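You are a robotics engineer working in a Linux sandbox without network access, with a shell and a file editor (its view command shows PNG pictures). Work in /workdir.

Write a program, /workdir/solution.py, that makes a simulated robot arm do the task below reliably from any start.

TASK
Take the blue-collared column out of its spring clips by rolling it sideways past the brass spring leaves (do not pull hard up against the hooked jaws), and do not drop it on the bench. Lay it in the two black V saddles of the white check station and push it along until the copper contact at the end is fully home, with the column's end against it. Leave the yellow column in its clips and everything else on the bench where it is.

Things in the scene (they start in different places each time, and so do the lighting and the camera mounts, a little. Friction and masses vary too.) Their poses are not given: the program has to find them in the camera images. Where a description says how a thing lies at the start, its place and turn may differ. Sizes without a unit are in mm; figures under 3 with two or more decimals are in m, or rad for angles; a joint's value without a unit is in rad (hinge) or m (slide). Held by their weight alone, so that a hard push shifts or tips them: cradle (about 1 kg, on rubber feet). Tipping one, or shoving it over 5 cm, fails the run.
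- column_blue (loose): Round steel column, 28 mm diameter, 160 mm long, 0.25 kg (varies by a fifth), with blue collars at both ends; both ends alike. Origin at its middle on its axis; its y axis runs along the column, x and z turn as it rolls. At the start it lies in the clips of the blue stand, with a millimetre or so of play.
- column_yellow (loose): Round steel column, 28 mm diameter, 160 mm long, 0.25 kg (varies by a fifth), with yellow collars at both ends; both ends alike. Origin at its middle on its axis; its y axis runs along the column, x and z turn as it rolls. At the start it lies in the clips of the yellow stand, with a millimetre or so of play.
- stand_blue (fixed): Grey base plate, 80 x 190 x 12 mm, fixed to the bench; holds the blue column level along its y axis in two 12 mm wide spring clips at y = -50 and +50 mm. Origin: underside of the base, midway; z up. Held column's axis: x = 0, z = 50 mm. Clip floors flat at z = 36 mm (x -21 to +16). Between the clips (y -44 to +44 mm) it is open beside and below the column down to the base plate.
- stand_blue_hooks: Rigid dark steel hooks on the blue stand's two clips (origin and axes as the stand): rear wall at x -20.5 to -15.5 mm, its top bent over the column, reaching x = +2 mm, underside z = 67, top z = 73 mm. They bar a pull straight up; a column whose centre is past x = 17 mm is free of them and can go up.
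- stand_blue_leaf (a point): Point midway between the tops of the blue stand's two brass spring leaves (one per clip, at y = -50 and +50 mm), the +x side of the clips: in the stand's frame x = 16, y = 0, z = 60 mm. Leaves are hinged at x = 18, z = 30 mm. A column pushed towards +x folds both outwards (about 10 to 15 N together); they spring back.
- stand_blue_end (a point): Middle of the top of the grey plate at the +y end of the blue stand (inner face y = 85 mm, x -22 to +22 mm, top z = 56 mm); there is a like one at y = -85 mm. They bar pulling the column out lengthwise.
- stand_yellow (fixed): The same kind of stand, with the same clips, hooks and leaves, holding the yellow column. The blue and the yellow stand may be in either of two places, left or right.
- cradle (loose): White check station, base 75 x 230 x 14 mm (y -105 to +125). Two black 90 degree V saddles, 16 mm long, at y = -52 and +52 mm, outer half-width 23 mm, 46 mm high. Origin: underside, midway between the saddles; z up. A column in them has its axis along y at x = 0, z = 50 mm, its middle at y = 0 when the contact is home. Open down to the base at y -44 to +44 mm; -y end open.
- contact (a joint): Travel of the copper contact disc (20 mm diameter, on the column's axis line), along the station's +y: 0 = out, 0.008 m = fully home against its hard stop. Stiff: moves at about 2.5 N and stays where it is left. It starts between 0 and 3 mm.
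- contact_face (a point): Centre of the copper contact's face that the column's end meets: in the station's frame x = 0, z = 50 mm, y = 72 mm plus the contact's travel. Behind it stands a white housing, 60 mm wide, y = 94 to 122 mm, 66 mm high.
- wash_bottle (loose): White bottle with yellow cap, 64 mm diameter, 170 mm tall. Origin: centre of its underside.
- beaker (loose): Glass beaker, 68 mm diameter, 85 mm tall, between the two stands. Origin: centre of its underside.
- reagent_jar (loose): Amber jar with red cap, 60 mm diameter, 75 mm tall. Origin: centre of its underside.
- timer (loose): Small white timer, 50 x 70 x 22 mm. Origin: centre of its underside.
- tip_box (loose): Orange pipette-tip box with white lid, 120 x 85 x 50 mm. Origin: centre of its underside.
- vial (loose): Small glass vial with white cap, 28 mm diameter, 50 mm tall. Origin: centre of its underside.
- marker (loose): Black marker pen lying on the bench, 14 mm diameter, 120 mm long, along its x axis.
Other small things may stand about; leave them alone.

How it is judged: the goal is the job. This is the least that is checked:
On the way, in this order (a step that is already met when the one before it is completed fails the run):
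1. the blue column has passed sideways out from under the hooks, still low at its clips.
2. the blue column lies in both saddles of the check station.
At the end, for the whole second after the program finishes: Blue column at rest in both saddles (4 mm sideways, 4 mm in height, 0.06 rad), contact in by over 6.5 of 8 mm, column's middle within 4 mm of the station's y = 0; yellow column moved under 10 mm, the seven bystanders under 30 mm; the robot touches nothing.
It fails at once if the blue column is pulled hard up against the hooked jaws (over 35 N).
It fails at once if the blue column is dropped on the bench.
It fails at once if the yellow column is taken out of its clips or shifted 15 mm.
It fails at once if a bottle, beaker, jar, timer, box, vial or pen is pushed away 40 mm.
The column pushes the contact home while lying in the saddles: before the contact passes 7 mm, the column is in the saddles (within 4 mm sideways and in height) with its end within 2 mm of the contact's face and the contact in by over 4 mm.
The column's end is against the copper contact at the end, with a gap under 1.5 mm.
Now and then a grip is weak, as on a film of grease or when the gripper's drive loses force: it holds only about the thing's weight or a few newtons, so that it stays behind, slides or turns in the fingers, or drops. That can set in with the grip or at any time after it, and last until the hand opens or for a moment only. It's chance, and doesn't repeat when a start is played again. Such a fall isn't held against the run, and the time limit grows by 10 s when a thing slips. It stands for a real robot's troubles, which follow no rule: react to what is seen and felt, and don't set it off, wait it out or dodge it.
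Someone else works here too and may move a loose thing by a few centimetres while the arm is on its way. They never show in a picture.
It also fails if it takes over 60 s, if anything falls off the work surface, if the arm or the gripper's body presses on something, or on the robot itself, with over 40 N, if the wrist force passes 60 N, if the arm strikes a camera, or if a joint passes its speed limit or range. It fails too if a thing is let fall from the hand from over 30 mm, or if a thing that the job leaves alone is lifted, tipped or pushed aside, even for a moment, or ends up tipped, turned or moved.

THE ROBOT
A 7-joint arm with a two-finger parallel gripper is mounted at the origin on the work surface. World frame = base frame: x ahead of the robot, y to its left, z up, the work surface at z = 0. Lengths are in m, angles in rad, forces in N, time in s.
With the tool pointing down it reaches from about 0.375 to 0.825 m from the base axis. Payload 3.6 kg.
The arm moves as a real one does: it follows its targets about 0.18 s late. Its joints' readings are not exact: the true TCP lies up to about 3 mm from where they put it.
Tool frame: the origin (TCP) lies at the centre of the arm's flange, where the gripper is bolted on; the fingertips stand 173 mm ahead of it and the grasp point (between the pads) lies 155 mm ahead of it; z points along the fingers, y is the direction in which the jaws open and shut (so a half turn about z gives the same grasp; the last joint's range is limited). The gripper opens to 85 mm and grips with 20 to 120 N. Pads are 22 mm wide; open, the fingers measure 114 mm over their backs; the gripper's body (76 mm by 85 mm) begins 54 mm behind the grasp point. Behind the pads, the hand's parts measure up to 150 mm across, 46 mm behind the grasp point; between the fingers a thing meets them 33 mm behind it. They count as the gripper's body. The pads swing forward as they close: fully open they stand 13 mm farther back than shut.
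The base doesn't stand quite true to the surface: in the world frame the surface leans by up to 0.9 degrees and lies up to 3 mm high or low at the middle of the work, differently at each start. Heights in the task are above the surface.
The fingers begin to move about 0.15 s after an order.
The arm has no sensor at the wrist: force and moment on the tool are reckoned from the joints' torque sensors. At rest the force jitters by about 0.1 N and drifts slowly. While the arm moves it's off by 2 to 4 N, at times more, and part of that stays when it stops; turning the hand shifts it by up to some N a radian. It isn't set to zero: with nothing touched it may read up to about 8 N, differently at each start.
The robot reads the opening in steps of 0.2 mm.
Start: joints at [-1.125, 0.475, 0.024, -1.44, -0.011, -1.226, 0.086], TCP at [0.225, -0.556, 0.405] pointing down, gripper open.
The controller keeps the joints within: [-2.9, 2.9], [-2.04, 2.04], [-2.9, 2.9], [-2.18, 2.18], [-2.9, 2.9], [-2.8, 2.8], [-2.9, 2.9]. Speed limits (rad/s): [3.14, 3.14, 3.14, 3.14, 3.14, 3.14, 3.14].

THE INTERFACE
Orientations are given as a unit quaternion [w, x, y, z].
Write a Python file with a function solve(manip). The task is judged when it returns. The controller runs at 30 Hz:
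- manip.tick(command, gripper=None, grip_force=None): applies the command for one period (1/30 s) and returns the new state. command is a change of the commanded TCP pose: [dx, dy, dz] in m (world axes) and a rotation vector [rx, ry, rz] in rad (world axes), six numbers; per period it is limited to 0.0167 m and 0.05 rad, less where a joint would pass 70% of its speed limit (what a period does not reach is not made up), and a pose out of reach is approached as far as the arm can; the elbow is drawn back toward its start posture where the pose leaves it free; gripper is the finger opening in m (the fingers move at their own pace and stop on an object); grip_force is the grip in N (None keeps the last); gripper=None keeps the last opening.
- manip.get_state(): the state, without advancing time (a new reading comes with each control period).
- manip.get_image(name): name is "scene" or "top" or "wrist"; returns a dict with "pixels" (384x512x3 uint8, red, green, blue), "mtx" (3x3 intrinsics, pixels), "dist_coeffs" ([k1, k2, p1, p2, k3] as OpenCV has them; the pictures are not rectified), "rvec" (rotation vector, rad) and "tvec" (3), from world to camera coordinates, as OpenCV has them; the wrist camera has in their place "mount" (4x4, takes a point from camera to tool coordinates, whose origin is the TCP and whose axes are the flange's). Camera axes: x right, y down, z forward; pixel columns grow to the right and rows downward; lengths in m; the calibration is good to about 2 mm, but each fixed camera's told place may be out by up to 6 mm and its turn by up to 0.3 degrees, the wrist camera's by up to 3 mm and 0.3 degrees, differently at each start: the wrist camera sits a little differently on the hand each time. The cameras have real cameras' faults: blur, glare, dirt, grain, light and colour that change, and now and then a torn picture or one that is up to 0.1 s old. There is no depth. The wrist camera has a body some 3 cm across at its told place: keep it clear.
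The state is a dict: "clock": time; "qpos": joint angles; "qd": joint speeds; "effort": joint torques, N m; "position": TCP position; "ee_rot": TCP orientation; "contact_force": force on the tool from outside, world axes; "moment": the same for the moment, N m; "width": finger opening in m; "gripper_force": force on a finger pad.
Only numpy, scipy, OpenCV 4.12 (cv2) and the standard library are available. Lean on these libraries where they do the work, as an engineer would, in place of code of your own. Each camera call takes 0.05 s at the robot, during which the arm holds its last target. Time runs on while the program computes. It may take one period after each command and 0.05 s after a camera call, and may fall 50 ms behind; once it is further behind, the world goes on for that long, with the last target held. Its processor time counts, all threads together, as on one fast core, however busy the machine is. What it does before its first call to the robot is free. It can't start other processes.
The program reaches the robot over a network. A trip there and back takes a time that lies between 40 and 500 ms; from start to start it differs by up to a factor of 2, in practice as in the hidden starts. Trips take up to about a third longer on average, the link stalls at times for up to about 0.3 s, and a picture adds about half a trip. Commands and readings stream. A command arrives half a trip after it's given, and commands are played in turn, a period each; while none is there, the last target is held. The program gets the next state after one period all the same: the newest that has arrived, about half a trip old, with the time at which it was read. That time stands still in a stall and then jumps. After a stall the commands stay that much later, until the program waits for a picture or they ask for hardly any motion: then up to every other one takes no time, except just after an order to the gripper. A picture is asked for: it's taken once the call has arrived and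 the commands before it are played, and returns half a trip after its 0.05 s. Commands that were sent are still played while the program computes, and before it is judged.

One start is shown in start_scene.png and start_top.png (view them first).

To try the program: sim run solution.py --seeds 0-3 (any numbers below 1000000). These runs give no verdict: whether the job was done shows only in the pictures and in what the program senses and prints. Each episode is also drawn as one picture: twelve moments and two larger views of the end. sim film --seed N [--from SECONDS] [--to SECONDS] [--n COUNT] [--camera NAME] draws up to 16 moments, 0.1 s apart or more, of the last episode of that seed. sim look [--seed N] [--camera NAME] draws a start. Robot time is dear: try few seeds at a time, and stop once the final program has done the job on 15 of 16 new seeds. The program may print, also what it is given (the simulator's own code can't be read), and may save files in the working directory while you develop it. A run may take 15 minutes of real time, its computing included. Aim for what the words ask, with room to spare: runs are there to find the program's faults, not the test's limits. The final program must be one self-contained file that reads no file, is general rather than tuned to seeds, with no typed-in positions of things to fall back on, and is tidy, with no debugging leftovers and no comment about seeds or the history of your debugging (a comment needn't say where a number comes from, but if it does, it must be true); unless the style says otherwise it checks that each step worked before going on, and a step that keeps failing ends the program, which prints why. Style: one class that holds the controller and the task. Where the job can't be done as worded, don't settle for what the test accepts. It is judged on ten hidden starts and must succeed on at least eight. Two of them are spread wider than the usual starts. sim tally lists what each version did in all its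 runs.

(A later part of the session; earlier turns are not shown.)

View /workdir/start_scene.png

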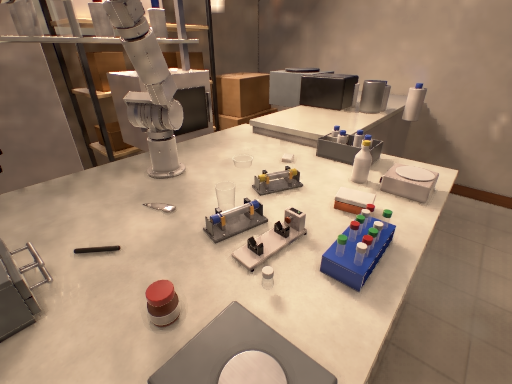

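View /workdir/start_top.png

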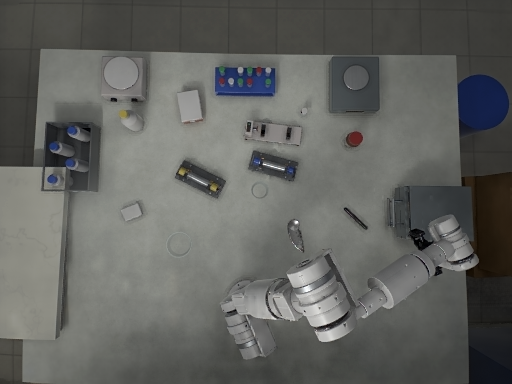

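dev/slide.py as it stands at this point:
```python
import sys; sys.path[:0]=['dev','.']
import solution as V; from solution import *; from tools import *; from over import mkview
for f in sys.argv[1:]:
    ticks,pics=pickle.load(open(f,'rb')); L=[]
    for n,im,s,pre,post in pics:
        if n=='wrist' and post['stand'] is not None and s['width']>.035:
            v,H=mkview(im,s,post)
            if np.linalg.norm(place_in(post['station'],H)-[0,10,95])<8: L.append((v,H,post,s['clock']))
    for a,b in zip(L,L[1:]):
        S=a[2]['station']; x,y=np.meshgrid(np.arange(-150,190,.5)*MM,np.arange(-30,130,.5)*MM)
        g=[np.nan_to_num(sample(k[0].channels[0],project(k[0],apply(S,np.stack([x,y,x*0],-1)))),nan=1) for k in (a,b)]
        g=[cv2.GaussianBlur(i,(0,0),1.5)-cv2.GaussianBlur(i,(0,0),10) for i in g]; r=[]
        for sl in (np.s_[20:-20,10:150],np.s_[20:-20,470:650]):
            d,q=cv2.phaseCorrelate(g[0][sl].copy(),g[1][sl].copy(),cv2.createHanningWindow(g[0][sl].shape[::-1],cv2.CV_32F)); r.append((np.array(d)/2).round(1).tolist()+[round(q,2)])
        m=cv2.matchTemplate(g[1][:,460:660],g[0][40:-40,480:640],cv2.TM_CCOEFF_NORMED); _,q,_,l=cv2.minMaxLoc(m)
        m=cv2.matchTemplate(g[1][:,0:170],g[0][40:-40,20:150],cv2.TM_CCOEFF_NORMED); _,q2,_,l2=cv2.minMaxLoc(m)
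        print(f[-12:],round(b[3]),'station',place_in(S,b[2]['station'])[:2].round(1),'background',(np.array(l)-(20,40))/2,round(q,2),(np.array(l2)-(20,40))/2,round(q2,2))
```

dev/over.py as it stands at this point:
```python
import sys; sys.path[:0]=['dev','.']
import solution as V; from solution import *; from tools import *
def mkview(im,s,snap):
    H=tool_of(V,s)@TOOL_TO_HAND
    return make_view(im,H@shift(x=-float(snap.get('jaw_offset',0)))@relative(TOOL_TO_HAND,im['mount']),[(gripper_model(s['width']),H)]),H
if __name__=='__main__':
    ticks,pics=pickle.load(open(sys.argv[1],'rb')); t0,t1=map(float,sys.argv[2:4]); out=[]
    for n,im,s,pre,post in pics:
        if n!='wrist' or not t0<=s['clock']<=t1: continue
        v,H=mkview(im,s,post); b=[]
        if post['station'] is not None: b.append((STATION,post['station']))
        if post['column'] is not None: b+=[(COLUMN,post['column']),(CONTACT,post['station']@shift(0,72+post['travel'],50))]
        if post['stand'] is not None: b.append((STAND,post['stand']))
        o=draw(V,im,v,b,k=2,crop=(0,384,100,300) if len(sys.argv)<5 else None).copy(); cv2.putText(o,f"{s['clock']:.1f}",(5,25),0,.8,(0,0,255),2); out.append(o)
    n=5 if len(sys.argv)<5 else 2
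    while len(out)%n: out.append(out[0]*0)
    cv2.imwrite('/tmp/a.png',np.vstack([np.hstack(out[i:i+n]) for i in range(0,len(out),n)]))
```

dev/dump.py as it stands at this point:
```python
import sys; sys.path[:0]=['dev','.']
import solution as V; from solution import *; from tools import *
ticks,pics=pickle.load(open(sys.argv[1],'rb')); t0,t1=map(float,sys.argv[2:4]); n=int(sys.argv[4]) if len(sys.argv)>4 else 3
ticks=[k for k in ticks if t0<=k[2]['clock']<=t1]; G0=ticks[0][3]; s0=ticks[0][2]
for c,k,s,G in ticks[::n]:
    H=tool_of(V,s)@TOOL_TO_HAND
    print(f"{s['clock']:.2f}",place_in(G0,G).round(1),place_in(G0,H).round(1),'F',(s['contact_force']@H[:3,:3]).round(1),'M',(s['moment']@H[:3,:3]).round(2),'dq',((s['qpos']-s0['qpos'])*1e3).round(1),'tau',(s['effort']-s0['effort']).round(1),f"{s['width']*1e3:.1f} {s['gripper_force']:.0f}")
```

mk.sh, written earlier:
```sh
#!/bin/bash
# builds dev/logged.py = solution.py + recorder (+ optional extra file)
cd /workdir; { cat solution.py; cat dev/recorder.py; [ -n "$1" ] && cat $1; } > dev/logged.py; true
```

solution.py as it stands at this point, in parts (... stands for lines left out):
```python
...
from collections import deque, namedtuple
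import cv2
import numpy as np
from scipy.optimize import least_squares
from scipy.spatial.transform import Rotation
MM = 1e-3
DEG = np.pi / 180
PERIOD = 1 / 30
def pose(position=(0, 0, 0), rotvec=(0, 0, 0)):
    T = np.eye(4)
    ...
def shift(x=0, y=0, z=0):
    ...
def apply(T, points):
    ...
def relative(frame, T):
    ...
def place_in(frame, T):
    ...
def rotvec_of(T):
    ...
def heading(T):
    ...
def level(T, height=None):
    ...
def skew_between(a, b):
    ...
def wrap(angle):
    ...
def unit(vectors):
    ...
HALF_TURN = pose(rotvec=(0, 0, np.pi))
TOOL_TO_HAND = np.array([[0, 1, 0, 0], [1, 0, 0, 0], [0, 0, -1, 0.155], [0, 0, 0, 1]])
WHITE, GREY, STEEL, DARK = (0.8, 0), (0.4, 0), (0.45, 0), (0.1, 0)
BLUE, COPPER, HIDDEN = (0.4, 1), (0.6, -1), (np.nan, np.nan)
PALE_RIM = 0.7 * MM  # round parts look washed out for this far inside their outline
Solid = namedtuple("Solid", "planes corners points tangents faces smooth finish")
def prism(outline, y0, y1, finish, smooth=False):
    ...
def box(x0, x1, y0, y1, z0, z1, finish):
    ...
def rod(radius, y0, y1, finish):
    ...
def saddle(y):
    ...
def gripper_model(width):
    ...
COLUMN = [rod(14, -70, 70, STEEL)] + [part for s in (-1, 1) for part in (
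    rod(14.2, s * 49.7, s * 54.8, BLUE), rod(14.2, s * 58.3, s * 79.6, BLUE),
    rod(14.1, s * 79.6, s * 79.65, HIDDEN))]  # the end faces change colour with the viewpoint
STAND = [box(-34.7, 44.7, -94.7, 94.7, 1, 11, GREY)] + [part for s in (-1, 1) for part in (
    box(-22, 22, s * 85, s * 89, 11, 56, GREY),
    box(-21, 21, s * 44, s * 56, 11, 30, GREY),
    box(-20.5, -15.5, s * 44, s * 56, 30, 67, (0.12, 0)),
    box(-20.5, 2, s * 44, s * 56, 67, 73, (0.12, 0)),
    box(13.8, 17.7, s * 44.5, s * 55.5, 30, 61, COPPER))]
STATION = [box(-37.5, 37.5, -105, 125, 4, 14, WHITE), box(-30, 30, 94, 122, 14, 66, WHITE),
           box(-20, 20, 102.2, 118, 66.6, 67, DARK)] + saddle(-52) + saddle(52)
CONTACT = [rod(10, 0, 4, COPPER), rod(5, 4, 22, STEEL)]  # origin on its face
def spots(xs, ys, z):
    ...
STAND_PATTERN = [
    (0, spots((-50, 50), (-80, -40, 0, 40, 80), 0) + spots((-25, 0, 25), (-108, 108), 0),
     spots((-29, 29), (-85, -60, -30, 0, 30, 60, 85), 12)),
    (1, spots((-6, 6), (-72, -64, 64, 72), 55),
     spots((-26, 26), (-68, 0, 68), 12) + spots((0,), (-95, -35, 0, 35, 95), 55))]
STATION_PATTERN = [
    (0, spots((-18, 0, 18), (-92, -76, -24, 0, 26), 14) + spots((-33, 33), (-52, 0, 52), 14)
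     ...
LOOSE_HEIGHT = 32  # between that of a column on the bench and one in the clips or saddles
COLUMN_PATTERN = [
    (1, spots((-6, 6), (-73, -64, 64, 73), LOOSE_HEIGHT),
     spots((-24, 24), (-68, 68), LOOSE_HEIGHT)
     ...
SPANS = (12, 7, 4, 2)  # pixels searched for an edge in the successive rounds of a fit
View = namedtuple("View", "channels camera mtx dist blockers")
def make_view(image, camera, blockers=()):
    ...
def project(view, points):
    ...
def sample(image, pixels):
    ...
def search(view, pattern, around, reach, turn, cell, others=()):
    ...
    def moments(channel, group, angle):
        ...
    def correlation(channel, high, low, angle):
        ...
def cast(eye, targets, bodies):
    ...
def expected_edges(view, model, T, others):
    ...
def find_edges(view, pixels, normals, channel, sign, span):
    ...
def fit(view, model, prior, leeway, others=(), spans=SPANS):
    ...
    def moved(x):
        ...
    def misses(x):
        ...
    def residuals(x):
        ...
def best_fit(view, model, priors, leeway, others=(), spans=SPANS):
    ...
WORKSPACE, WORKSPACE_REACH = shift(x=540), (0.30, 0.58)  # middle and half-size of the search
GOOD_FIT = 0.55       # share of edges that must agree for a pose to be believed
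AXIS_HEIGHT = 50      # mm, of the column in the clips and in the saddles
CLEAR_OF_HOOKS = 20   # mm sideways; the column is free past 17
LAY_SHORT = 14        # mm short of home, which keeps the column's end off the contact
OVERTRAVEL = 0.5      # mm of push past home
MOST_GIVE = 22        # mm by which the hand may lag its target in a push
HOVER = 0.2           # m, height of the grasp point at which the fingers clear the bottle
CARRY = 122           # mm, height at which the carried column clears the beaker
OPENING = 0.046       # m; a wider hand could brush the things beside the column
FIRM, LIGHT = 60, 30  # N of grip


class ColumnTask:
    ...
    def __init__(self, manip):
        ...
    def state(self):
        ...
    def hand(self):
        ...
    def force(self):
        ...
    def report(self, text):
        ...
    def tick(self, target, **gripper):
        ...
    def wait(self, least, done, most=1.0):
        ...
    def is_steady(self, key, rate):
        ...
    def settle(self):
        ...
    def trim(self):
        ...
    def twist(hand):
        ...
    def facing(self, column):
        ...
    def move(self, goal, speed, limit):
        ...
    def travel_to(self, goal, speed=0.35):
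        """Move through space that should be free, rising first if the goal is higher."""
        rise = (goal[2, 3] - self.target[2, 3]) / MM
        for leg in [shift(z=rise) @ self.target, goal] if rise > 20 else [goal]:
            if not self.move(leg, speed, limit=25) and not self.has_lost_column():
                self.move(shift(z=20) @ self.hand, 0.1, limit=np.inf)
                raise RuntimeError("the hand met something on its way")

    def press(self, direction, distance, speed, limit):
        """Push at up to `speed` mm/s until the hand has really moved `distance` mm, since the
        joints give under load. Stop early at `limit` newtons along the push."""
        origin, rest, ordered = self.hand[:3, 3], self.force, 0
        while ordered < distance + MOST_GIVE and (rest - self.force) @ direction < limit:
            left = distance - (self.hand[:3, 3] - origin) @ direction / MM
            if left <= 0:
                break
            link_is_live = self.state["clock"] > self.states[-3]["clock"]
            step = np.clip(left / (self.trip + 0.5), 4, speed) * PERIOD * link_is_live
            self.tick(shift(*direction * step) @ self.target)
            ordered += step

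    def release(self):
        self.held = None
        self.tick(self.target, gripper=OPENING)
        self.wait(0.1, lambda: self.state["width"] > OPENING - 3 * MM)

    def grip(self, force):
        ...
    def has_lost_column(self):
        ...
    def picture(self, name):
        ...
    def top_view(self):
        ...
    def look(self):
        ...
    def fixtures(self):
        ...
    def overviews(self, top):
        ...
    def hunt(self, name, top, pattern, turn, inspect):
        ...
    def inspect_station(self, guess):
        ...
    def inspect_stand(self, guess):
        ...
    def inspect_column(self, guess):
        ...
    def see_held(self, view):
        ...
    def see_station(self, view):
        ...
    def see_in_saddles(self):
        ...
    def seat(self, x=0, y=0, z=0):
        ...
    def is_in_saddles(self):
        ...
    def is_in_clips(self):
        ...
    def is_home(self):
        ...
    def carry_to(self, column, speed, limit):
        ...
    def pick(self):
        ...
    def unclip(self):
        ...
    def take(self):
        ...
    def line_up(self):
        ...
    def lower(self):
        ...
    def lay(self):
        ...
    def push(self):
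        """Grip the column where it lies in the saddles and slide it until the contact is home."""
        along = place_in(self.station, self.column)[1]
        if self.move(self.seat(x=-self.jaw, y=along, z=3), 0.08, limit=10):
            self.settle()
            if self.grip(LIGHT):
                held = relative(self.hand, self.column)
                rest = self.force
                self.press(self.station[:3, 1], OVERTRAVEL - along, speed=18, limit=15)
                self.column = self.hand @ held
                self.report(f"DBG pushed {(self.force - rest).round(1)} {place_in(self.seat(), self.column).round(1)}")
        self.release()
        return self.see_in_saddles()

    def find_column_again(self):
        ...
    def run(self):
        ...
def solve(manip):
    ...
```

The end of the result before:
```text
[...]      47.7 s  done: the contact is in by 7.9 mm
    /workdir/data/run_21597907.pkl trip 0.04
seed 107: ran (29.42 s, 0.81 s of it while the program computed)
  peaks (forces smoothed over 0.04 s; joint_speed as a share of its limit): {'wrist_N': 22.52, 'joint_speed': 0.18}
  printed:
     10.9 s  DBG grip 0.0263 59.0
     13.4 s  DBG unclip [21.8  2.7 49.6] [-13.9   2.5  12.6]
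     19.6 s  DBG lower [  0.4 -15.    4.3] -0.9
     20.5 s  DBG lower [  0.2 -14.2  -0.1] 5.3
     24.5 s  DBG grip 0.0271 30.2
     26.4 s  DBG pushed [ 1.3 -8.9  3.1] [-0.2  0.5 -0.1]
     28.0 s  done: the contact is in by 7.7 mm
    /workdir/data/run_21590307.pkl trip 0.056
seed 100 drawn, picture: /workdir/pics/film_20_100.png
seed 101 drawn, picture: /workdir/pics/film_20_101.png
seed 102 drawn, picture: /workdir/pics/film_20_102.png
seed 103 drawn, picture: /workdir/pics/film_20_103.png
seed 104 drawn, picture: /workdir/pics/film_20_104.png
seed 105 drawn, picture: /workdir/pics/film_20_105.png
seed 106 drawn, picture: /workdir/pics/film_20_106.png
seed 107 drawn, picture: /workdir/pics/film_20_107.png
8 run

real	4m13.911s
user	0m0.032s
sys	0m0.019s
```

```bash
cd /workdir; sed -n '/^seed 106: /,/^seed 107: /p' /tmp/o.txt; python3 dev/slide.py data/run_2158*.pkl data/run_2159*.pkl; python3 dev/plot.py data/run_21597907.pkl 19 48; cp /tmp/a.png /tmp/b.png; python3 dev/over.py data/run_21597907.pkl 16 49
```

View /tmp/b.png

View /tmp/a.png

```text
seed 106: ran (49.12 s, 1.18 s of it while the program computed)
  peaks (forces smoothed over 0.04 s; joint_speed as a share of its limit): {'wrist_N': 23.48, 'joint_speed': 0.32}
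  printed:
      4.3 s  DBG station fit 0.95
      6.5 s  DBG stand fit 0.81 0.81
      6.5 s  DBG stand fit 0.65 0.34
      8.1 s  DBG pick fit 0.76 [ 0.5  0.8 49.8] err [-1.2  0.1 -0.7]
     10.3 s  DBG grip 0.0263 58.9
     10.8 s  DBG held fit 0.78 [ 0.5 -0.5  0.8] [ 0.  -0.1 -0.3] w 0.0263 59.0
     12.9 s  DBG held fit 0.74 [-0.1 -0.7  0.6] [ 0.1 -0.1 -0.4] w 0.0263 60.2
     12.9 s  DBG unclip [20.1 -5.1 50.9] [-10.7  -1.8   6.5]
     16.5 s  DBG held fit 0.75 [ 0.7 -0.4  1.2] [ 0.2 -0.1 -0.2] w 0.0263 59.3
     16.5 s  DBG station fit 0.84 [1.3 0.4 0.6] [ 0.1 -0.   0.2]
     17.6 s  DBG held fit 0.75 [ 0.7 -0.4  1.2] [ 0.2 -0.1 -0.2] w 0.0263 59.3
     17.6 s  DBG station fit 0.86 [-0.1 -0.8  0.5] [ 0.1  0.  -0.3]
     19.4 s  DBG lower [  0.5 -14.    4.5] -1.4
     20.2 s  DBG lower [  0.6 -14.1   0.4] 6.2
     22.1 s  DBG station fit 0.90 [ 0.4 -0.1 -0.2] [ 0.1 -0.   0.1]
     22.1 s  DBG seat fit 0.76 0.67 [ -0.1 -14.2  50. ] travel 0.7
     23.9 s  DBG grip 0.0269 30.4
     26.3 s  DBG pushed [-9.2 -7.   5.7] [ 1.4  0.5 -0.1]
     28.0 s  DBG station fit 0.70 [1.1 3.6 0.1] [ 0.1 -0.  -0.2]
     28.0 s  DBG seat fit 0.81 0.83 [-0.1 -1.6 49.9] travel 5.8
     29.9 s  DBG grip 0.0269 30.3
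     31.1 s  DBG pushed [-0.8 -2.4 -3.4] [-0.1  0.7 -0.4]
     32.8 s  DBG station fit 0.84 [ 0.3 -0.4 -0. ] [ 0.1 -0.  -0.1]
     32.8 s  DBG seat fit 0.78 0.69 [-0.  -1.6 50. ] travel 5.8
     34.6 s  DBG grip 0.0269 30.4
     39.4 s  DBG pushed [ -7.4 -10.7   8.6] [ 1.3  0.5 -0.2]
     41.3 s  DBG station fit 0.73 [ 1.3  2.7 -0.1] [-0.  -0.  -0.3]
     41.3 s  DBG seat fit 0.82 0.73 [-0.  -0.9 50. ] travel 6.6
     43.1 s  DBG grip 0.0269 30.3
     46.2 s  DBG pushed [-1.4 -2.1  3.3] [-0.1  1.4 -1. ]
     47.7 s  DBG station fit 0.86 [0.4 0.3 0.1] [ 0.   0.  -0.1]
     47.7 s  DBG seat fit 0.80 0.78 [-0.   0.4 50. ] travel 7.9
     47.7 s  done: the contact is in by 7.9 mm
    /workdir/data/run_21597907.pkl trip 0.04
seed 107: ran (29.42 s, 0.81 s of it while the program computed)
21581195.pkl 28 station [-0.5  5. ] background [-0.5  5. ] 0.82 [-1.  3.] 0.84
21581681.pkl 28 station [-0.1  1.6] background [0.  0.5] 0.9 [0. 0.] 0.76
21581909.pkl 30 station [0.2 1.6] background [0.5 0.5] 0.95 [0. 0.] 0.88
21582132.pkl 29 station [0.7 0.3] background [0. 0.] 0.96 [0.5 0. ] 0.97
21590307.pkl 28 station [-0.1  1.4] background [0.  0.5] 0.89 [0.  0.5] 0.97
21590575.pkl 30 station [0.7 4.6] background [0.5 3.5] 0.9 [0.  2.5] 0.96
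21590776.pkl 30 station [0.6 1.9] background [0.5 0.5] 0.97 [0.5 0.5] 0.96
21597907.pkl 28 station [1.1 3.6] background [-0.5  1. ] 0.97 [-0.5  0.5] 0.95
21597907.pkl 33 station [ 0.3 -0.4] background [ 0.5 -0.5] 0.97 [ 0.5 -0.5] 0.95
21597907.pkl 41 station [1.3 2.7] background [-0.5  0.5] 0.98 [-0.5  0. ] 0.97
21597907.pkl 48 station [0.4 0.3] background [ 0.5 -0.5] 0.97 [ 0.5 -0.5] 0.95
```

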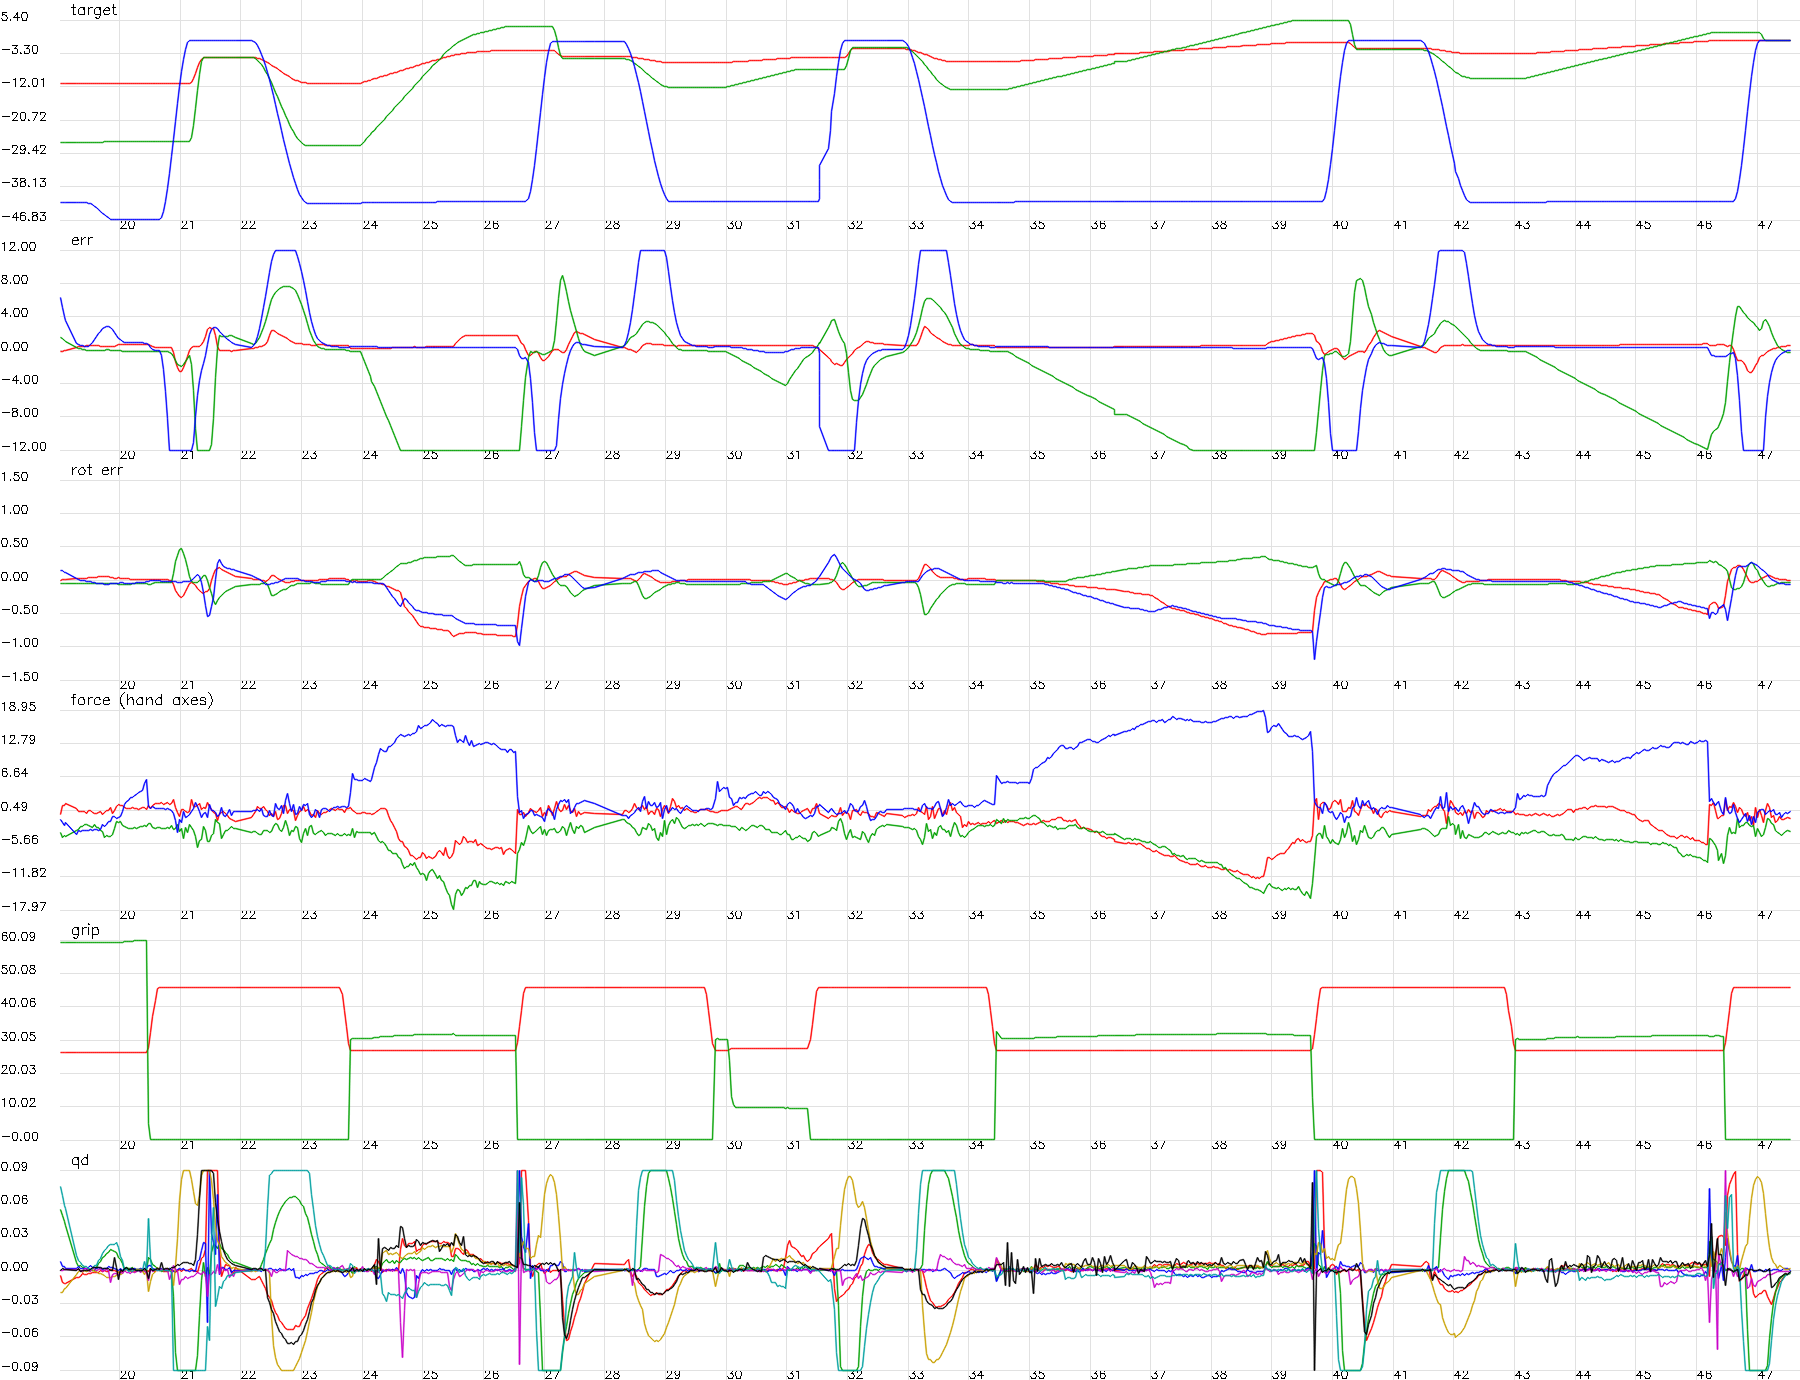

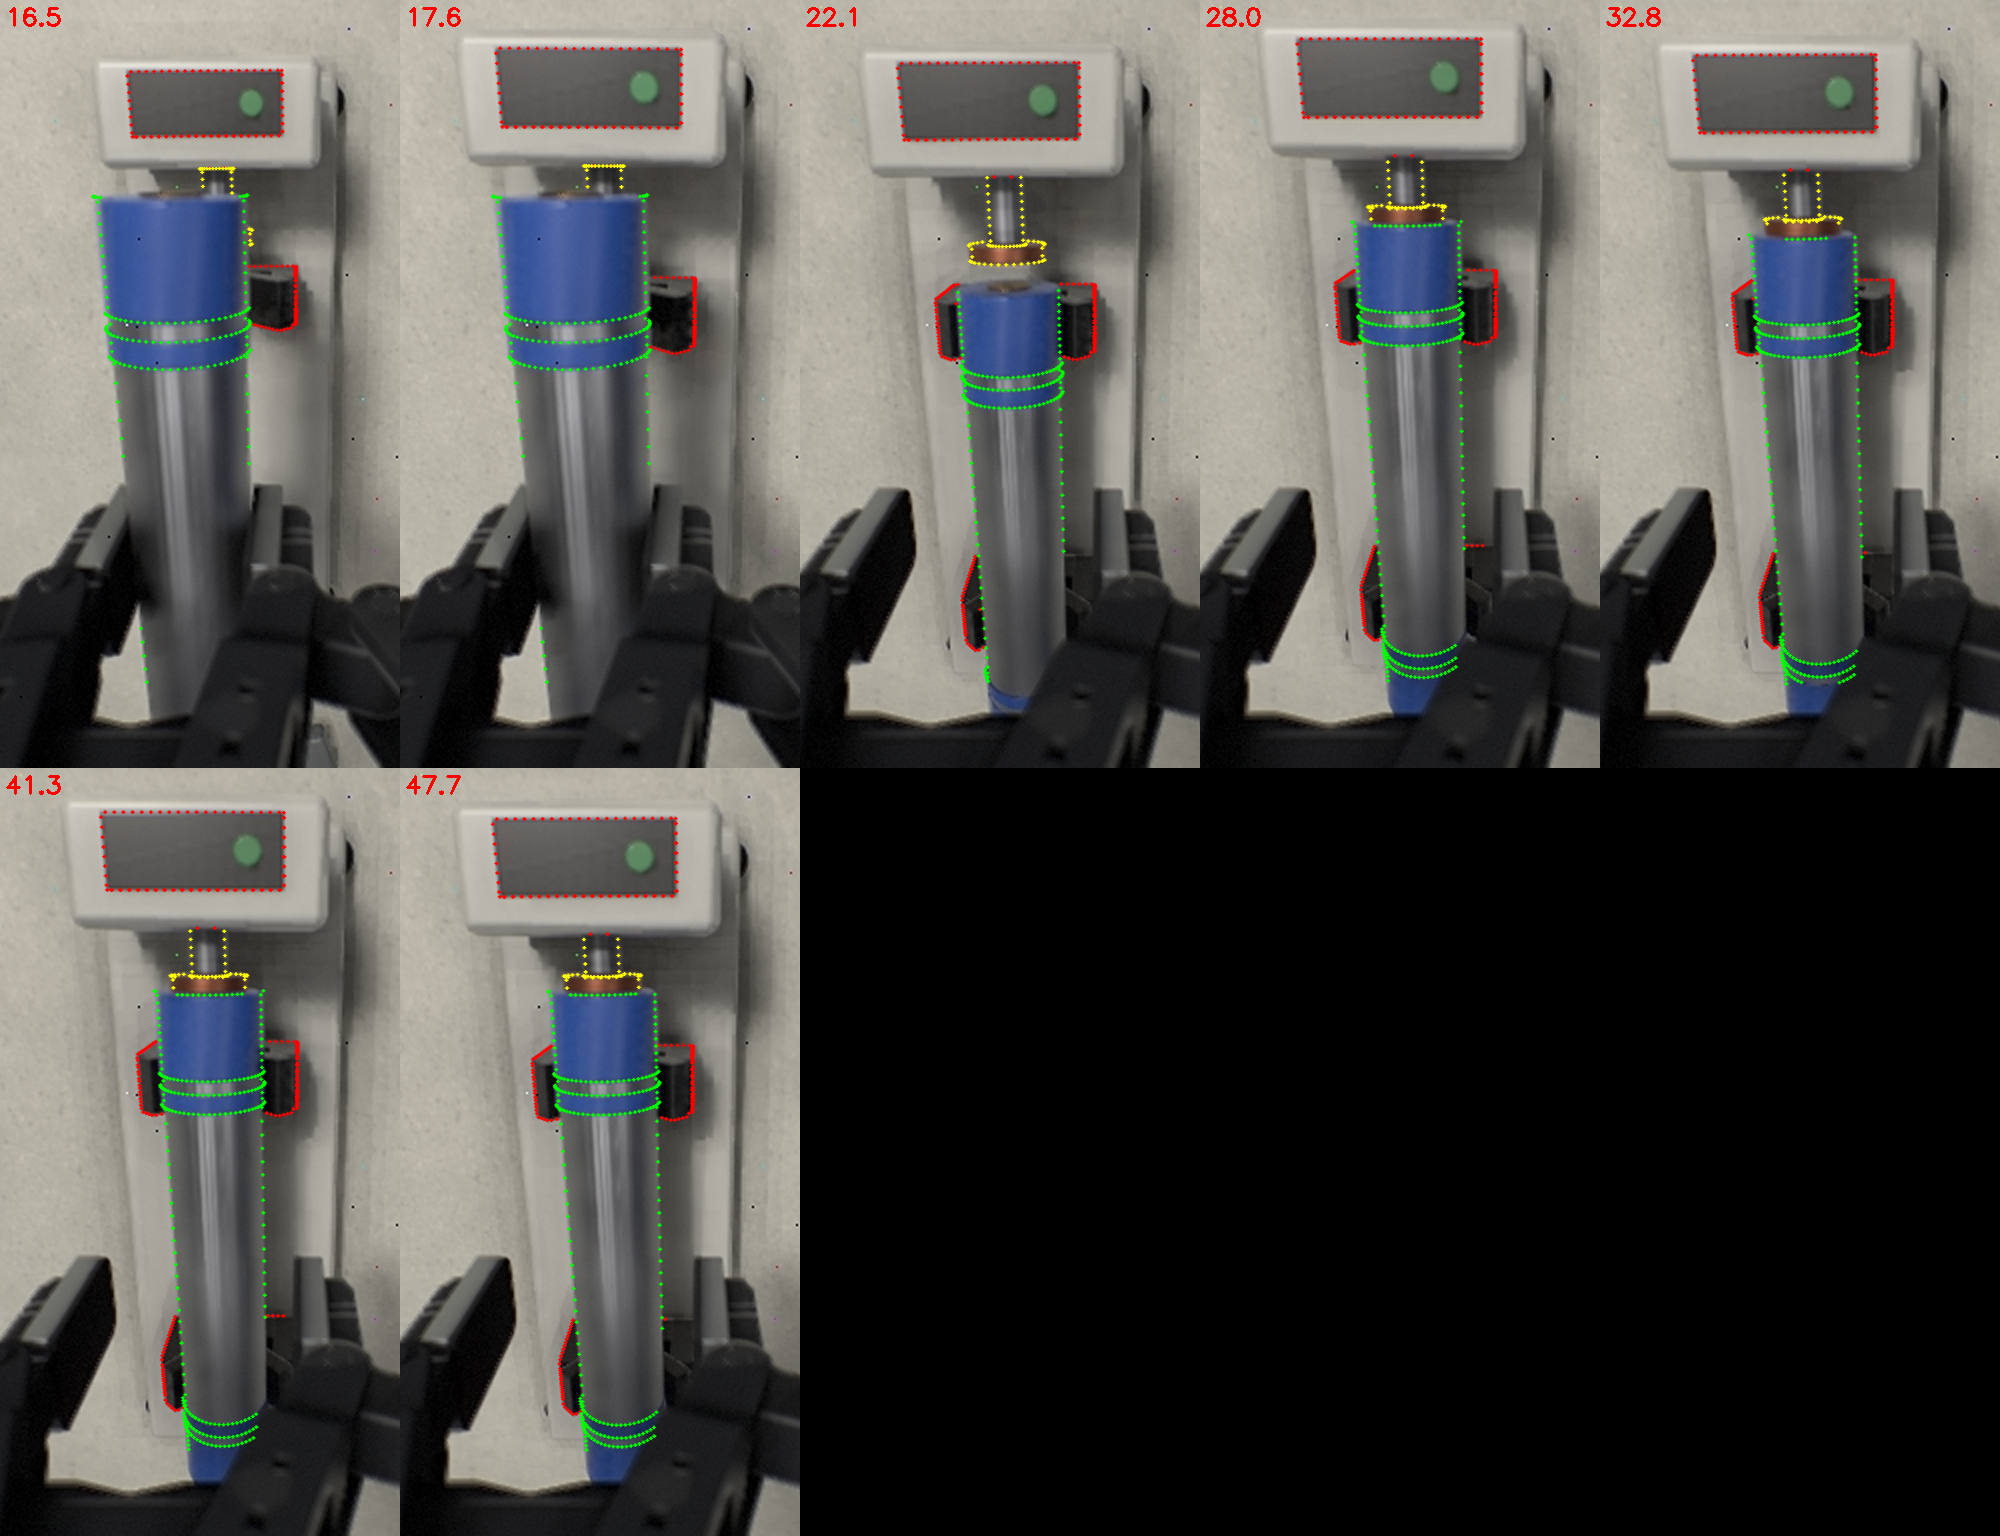

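```bash
cd /workdir; python3 - <<'E'
s=open('solution.py').read()
def rep(a,b):
    global s
    assert s.count(a)==1,a
    s=s.replace(a,b)
a=s.index("    def press("); b=s.index("    def release(")
s=s[:a]+'''    def press(self, direction, distance, speed, limit, unloaded=None):
        """Push at up to `speed` mm/s until the hand has really moved `distance` mm, since the
        joints give under load. Stop early at `limit` newtons along the push.

        Given the force reading of the unloaded hand, it yields a little across the push, so that
        what it holds does not jam in its guide.
        """
        origin, rest, ordered = self.hand[:3, 3], self.force, 0
        across = np.eye(3) - np.outer(direction, direction)
        lag = self.trip + 0.5
        while ordered < distance + MOST_GIVE and (rest - self.force) @ direction < limit:
            moved = (self.hand[:3, 3] - origin) / MM
            left = distance - moved @ direction
            if left <= 0:
                break
            velocity = direction * np.clip(left / lag, 4, speed)
            if unloaded is not None:
                velocity += across @ (YIELD * (self.force - unloaded) - moved) / lag
            link_is_live = self.state["clock"] > self.states[-3]["clock"]
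            step = velocity * PERIOD * link_is_live
            self.tick(shift(*step) @ self.target)
            ordered += step @ direction

'''+s[b:]
rep("HOVER = 0.2 ","YIELD = 0.25          # mm per newton across a push\nHOVER = 0.2 ")
rep('''            if self.grip(LIGHT):
''','''            unloaded = self.force
            if self.grip(LIGHT):
                self.tick(shift(z=1) @ self.target)  # closing has pressed the column down
''')
rep("speed=18, limit=15)","12, 12, unloaded)")
open('solution.py','w').write(s)
E
dev/mk.sh; time sim run dev/logged.py --seeds 106,42,2,104 > /tmp/o.txt; grep -E "^seed .*ran|peaks|pushed|seat fit|done|gave" /tmp/o.txt; F=$(grep -o 'data/run_.*pkl' /tmp/o.txt); python3 dev/slide.py $F; for f in $F; do python3 dev/dump.py $f 24 28.5 5 | cut -c1-68 | awk 'NR>0'; echo; done
```

```text
seed 106: ran (28.63 s, 0.82 s of it while the program computed)
  peaks (forces smoothed over 0.04 s; joint_speed as a share of its limit): {'wrist_N': 15.05, 'joint_speed': 0.32}
     22.0 s  DBG seat fit 0.78 0.64 [ -0.2 -14.1  50. ] travel 0.7
     25.7 s  DBG pushed [-3.6 -5.  -3.2] [-0.1  0.7  0.1]
     27.2 s  DBG seat fit 0.82 0.82 [-0.   0.4 50. ] travel 7.9
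     27.2 s  done: the contact is in by 7.9 mm
seed 42: ran (29.6 s, 0.79 s of it while the program computed)
  peaks (forces smoothed over 0.04 s; joint_speed as a share of its limit): {'wrist_N': 22.28, 'joint_speed': 0.22}
     22.8 s  DBG seat fit 0.84 0.70 [ -0.1 -13.9  50. ] travel 0.5
     26.4 s  DBG pushed [ 1.  -2.6 -4.4] [0.  0.6 2.1]
     28.1 s  DBG seat fit 0.77 0.90 [ 0.  -0.1 49.8] travel 7.5
     28.1 s  done: the contact is in by 7.5 mm
seed 2: ran (30.11 s, 0.78 s of it while the program computed)
  peaks (forces smoothed over 0.04 s; joint_speed as a share of its limit): {'wrist_N': 14.21, 'joint_speed': 0.23}; upsets: ['cradle was moved 19 mm at 2.7 s']
     22.9 s  DBG seat fit 0.79 0.70 [ -0.1 -14.5  50. ] travel 1.4
     26.8 s  DBG pushed [-3.1 -5.2 -7.5] [-0.4  0.6  0.9]
     28.7 s  DBG seat fit 0.85 0.86 [-0.1  0.3 49.8] travel 7.9
     28.7 s  done: the contact is in by 7.9 mm
seed 104: ran (30.27 s, 0.87 s of it while the program computed)
  peaks (forces smoothed over 0.04 s; joint_speed as a share of its limit): {'wrist_N': 13.62, 'joint_speed': 0.26}
     23.4 s  DBG seat fit 0.79 0.71 [ -0.  -13.9  50. ] travel 0.3
     27.0 s  DBG pushed [ 0.9 -4.5 -7.6] [-0.7  0.5  2.2]
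     28.8 s  DBG seat fit 0.80 0.89 [-0.1 -0.2 49.7] travel 7.7
     28.8 s  done: the contact is in by 7.7 mm
21613096.pkl 27 station [-0.2  0.8] background [0.  0.5] 0.96 [-0.5  0.5] 0.95
21613211.pkl 28 station [0.3 2.1] background [0.  0.5] 0.96 [0.  0.5] 0.97
21612934.pkl 29 station [0.9 1.4] background [0.5 0.5] 0.93 [0.5 0.5] 0.93
21613515.pkl 29 station [0.1 3.2] background [-0.5  1. ] 0.81 [0. 1.] 0.94
24.01 [0. 0. 0.] [ 0.1 -0.5 -0.7] F [-0.6 -3.4  6. ] M [-0.35  0.06 
24.17 [-0.   2.   0.4] [ 0.1 -0.5 -0.7] F [-0.7 -3.5  5.6] M [-0.36 
24.34 [-0.1  4.   0.8] [ 0.1 -0.5 -0.7] F [ 1.2 -5.6  4.3] M [-0.67 
24.51 [-0.  6.  1.] [ 0.  -0.2 -0.2] F [-0.1 -5.2 -3.1] M [-0.39  0.
24.68 [-0.1  8.   0.5] [0.6 3.1 0.9] F [ 0.7 -5.2 -3.5] M [-0.34 -0.
24.84 [-0.2 10.  -0.3] [-0.2  7.3  0.9] F [ 2.2 -5.3 -1.2] M [-0.83 
25.01 [-0.  12.  -0.9] [-0.6  7.5  0.2] F [ 1.1 -1.9 -2.2] M [-0.32 
25.18 [ 0.1 14.  -1.2] [ 0.2  8.4 -0.5] F [-1.7 -5.3  2.2] M [-0.99 
25.34 [ 0.  15.6 -1.2] [ 0.2 11.1 -0.6] F [-2.7 -9.4  4.8] M [-1.36 
25.51 [-0.2 16.4 -0.9] [ 0.2 12.9 -0.6] F [ -3.1 -10.9   4.3] M [-1.
25.68 [-0.5 17.1 -0.7] [ 0.2 14.3 -0.6] F [-1.8 -8.8  1.4] M [-1.25 
25.84 [-0.6 17.2 -0.6] [ 0.2 14.3 -0.6] F [-1.5 -9.8  0. ] M [-1.39 
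26.01 [-0.6 17.2 -0.6] [ 1.2 18.9 -0.1] F [-0.3 -3.7  0.4] M [-0.32 
26.18 [-0.6 17.3  8.8] [-0.6 21.9 -0.2] F [ 0.5 -4.  -0.1] M [-0.31 
26.34 [-0.6 17.6 31.6] [-2.1 19.2  5.1] F [-1.8 -4.3 -1. ] M [-0.28 
26.51 [-0.4 18.6 41. ] [-0.6 19.  25.9] F [-0.5 -4.9  0.3] M [-0.39 
26.68 [ 0.6 23.7 40.9] [ 0.3 19.8 38.3] F [-0.8 -5.6 -1.3] M [-0.27 
26.84 [ 0.6 23.7 40.9] [ 1.4 21.4 40.7] F [-0.3 -3.7 -1. ] M [-0.15 
27.01 [ 0.6 23.7 40.9] [ 1.3 22.6 41.1] F [ 0.  -3.  -0.7] M [-0.15 

24.01 [0. 0. 0.] [0.  3.2 5.7] F [-2.5  0.7  0.5] M [0.15 0.01 0.62]
24.18 [0. 0. 0.] [0.2 0.8 1.2] F [-3.2 -0.3  1.7] M [ 0.32 -0.12  0.
24.33 [0. 0. 0.] [0.4 0.4 0.4] F [-3.2 -0.1  0.9] M [0.16 0.02 0.6 ]
24.50 [0. 0. 0.] [0.4 0.3 0.2] F [-3.7 -0.9  1.1] M [0.16 0.02 0.57]
24.68 [0. 0. 0.] [0.4 0.3 0.2] F [-3.6 -0.8  0.9] M [ 0.18 -0.01  0.
24.84 [0. 0. 0.] [0.2 0.3 0.3] F [-3.9 -1.   2.5] M [-0.16  0.28  0.
25.01 [-0.   0.8  1.1] [0.2 0.3 0.3] F [-4.1 -1.3  2.7] M [-0.17  0.
25.18 [-0.1  2.8  1.2] [0.2 0.3 0.3] F [-3.9 -1.2  2.5] M [-0.21  0.
25.34 [-0.1  4.8  1.3] [0.1 0.3 0.2] F [-3.5 -2.3  6. ] M [-0.33  0.
25.50 [-0.2  6.8  1.7] [0.1 0.3 0.1] F [-3.3 -2.1 10.3] M [-0.27  0.
25.68 [-0.2  8.8  2.5] [0.1 0.3 0.1] F [-1.9 -1.7  8.4] M [-0.28 -0.
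25.84 [-0.1 10.8  3. ] [0.1 1.  0.2] F [ 0.2 -2.2  4.2] M [-0.26 -0.
26.01 [ 0.2 12.8  3.2] [-0.2  7.2  0.7] F [-0.1 -0.8 -1.7] M [-0.34 
26.18 [ 0.6 14.7  2.9] [-0.7 10.7  1.6] F [-2.1 -2.5 -2.7] M [-0.45 
26.33 [ 0.8 15.7  2.2] [ 0.1 13.8  2.3] F [-3.6 -3.  -2.4] M [-0.41 
26.51 [ 0.8 16.2  1.6] [ 0.4 15.3  2.4] F [-3.1 -3.6 -2. ] M [-0.51 
26.67 [ 0.8 16.2  1.6] [ 0.5 16.1  2.4] F [-3.6 -3.  -1.4] M [-0.34 
26.84 [ 0.8 16.2  1.6] [ 1.6 18.9  2.4] F [-2.5 -2.3 -1.1] M [-0.35 
27.00 [ 0.8 16.3 14.9] [ 2.3 21.2  2.4] F [-3.1 -3.2  0.9] M [-0.02 
27.17 [ 0.8 16.5 36.6] [-0.6 18.7  7.6] F [-3.9 -1.1 -3.3] M [-0.53 
27.34 [ 0.  20.2 42. ] [ 0.1 18.  28. ] F [-3.1  0.5  2. ] M [ 0.34 
27.51 [-0.8 23.9 42. ] [ 0.9 17.9 39.7] F [-4.1  0.4 -0.6] M [-0.12 
27.67 [-0.8 23.9 42. ] [ 1.2 20.2 42.7] F [-1.9 -1.9 -0. ] M [-0.1  
27.83 [-0.8 23.9 42. ] [ 1.  24.8 42.5] F [-2.7 -1.  -1.1] M [-0.23 

24.03 [0. 0. 0.] [0.2 2.6 4.6] F [-1.9  1.1 -2.3] M [-0.04  0.08  0.
24.19 [0. 0. 0.] [0.2 0.5 0.9] F [ 0.1  0.9 -1.7] M [-0.03  0.11  0.
24.37 [0. 0. 0.] [0.3 0.2 0.2] F [-0.1  0.3 -1.1] M [0.   0.07 0.02]
24.53 [0. 0. 0.] [0.3 0.2 0.1] F [-0.3  0.3 -1.2] M [-0.    0.09  0.
24.70 [0. 0. 0.] [0.3 0.2 0. ] F [ 0.2  0.1 -1.2] M [ 0.02  0.08 -0.
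24.87 [0. 0. 0.] [0.3 0.2 0.1] F [-0.3 -0.9  2.7] M [ 0.06  0.04 -0.
25.02 [0.  0.4 1. ] [0.3 0.2 0.1] F [-0.1 -0.7  2.1] M [ 0.09  0.05 
25.19 [0.  2.  1.2] [0.3 0.2 0.1] F [-0.1 -0.6  2. ] M [ 0.08  0.05 
25.37 [0.  3.6 1.4] [0.3 0.2 0.1] F [-0.1 -0.7  2. ] M [ 0.08  0.06 
25.53 [0.  5.6 1.7] [0.3 0.3 0.1] F [ 0.9 -2.3  0.5] M [-0.17 -0.28 
25.70 [0.1 7.6 1.8] [0.2 0.4 0.2] F [ 1.6 -2.5 -0.1] M [-0.19 -0.42 
25.87 [0.3 9.6 1.8] [-0.   2.5  0.4] F [ 2.4 -0.7 -1.1] M [-0.16 -0.
26.02 [ 0.6 11.6  1.7] [-0.2  7.5  0.7] F [ 2.   0.3 -2.7] M [-0.13 
26.20 [ 0.9 13.4  1.4] [-0.3 10.2  0.9] F [-0.8 -2.8 -4.8] M [-0.13 
26.36 [ 1.1 14.9  0.9] [-0.2 10.5  1.1] F [-1.5 -3.8 -5.5] M [-0.41 
26.52 [ 1.1 16.1  0.3] [-0.1 12.8  1.1] F [-2.2 -4.5 -6.5] M [-0.36 
26.70 [ 1.1 16.9 -0.4] [-0.1 14.8  1. ] F [-2.8 -5.6 -5.2] M [-0.3  
26.87 [ 1.  17.3 -0.7] [ 0.7 15.3  1.1] F [-3.6 -6.  -3.4] M [-0.54 
27.03 [ 1.  17.3 -0.7] [ 1.5 15.9  1.2] F [-3.8 -5.7 -3. ] M [-0.64 
27.20 [ 1.  17.3 -0.7] [ 2.5 20.2  0.9] F [-0.6  0.5 -2.9] M [ 0.04 
27.37 [ 1.  17.3  5. ] [ 3.  22.9  0.9] F [-3.6  1.8 -2.5] M [-0.03 
27.52 [ 1.  17.5 27.9] [ 2.7 20.7  0.4] F [-1.2 -1.1 -1.7] M [ 0.04 
27.69 [ 1.1 17.6 42.1] [-1.6 19.5  4.6] F [-0.8  2.3 -4. ] M [-0.07 
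27.87 [ 0.7 24.5 42. ] [-0.  17.8 27.5] F [-1.   0.9 -0.7] M [-0.03 
28.02 [ 0.7 24.5 42. ] [ 0.8 18.  39. ] F [-0.4  2.3 -3.3] M [-0.09 
28.18 [ 0.7 24.5 42. ] [ 0.6 22.4 41.2] F [-1.8  0.1 -1.2] M [0.01 0
28.36 [ 0.7 24.5 42. ] [ 0.7 24.1 41.6] F [-1.9 -0.2 -1.6] M [ 0.03 

24.02 [0. 0. 0.] [ 0.8  8.4 16.5] F [-0.9 -1.2  0.3] M [-0.03 -0.01 
24.18 [  0.1  -6.2 -10.4] [0.4 2.7 5.4] F [-2.1  0.2  1.5] M [-0.1  
24.35 [  0.1 -10.4 -17.4] [ 0.2 -3.7 -6.5] F [ 0.1 -0.6  3.3] M [-0.
24.52 [  0.1 -11.2 -18.7] [  0.2  -8.6 -14.7] F [ 0.5 -0.3  1.9] M [
24.68 [  0.1 -11.2 -18.7] [  0.3 -10.4 -17.8] F [ 0.4 -0.9  1.8] M [
24.85 [  0.1 -11.2 -18.7] [  0.4 -10.8 -18.4] F [-0.4 -1.8  2.4] M [
25.01 [  0.1 -11.2 -18.7] [  0.4 -10.9 -18.5] F [-0.7 -1.4  2.2] M [
25.18 [  0.1 -11.2 -18.7] [  0.3 -10.9 -18.6] F [ 1.1 -0.9  2.4] M [
25.27 [  0.1 -11.2 -18.7] [  0.2 -10.9 -18.5] F [-1.9 -0.3  4.1] M [
25.51 [  0.  -10.  -17.6] [  0.2 -10.9 -18.5] F [-1.7  0.2  5.1] M [
25.68 [ -0.1  -8.  -17.3] [  0.2 -10.9 -18.5] F [-1.6  0.6  4.8] M [
25.85 [ -0.2  -6.  -17.1] [  0.2 -10.9 -18.5] F [-1.5 -1.3  5.8] M [
26.00 [ -0.3  -4.  -16.8] [  0.2 -10.9 -18.6] F [-1.  -1.8  9.4] M [
26.18 [ -0.4  -2.  -16.2] [  0.2 -10.9 -18.6] F [-0.5 -1.5  9.4] M [
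26.35 [ -0.3   0.  -15.7] [  0.1 -10.8 -18.5] F [ 3.  -2.9  3.7] M [
26.51 [ -0.1   2.  -15.5] [ -0.2  -5.  -18. ] F [ 1.  -3.6  1.3] M [
26.68 [  0.3   4.  -15.8] [ -1.   -1.1 -17. ] F [-1.8 -3.8 -1.3] M [
26.84 [  0.6   5.2 -16.5] [ -0.7   2.  -16.5] F [-1.3 -4.2 -1.6] M [
27.01 [  0.8   5.8 -17.4] [ -0.4   3.5 -16.3] F [-1.1 -4.4 -2.9] M [
27.18 [  0.8   6.  -17.6] [ -0.3   4.5 -16.3] F [-0.5 -4.3 -1.7] M [
27.35 [  0.8   6.  -17.6] [ -0.1   7.3 -16.5] F [-0.5  0.3  0.4] M [
27.52 [  0.8   6.  -16.9] [  1.1  12.3 -16.5] F [-2.2 -1.6  0.3] M [
27.68 [0.8 6.  0.5] [  1.2  10.4 -16.5] F [-3.  -0.9  0.2] M [-0.04 
27.85 [ 0.7  6.1 20.7] [ -0.3   9.1 -13.1] F [-1.  -0.4  0.5] M [-0.
28.01 [-0.2 11.7 23.3] [0.6 6.8 5.6] F [-1.5 -1.   1.6] M [-0.13 -0.
28.18 [-0.4 12.7 23.3] [ 0.8  6.7 20.1] F [-2.3 -0.4  1.9] M [-0.13 
28.35 [-0.4 12.7 23.3] [ 0.9 10.  23.5] F [-2.  -2.   0.6] M [-0.05 


real	1m38.245s
user	0m0.050s
sys	0m0.004s
```

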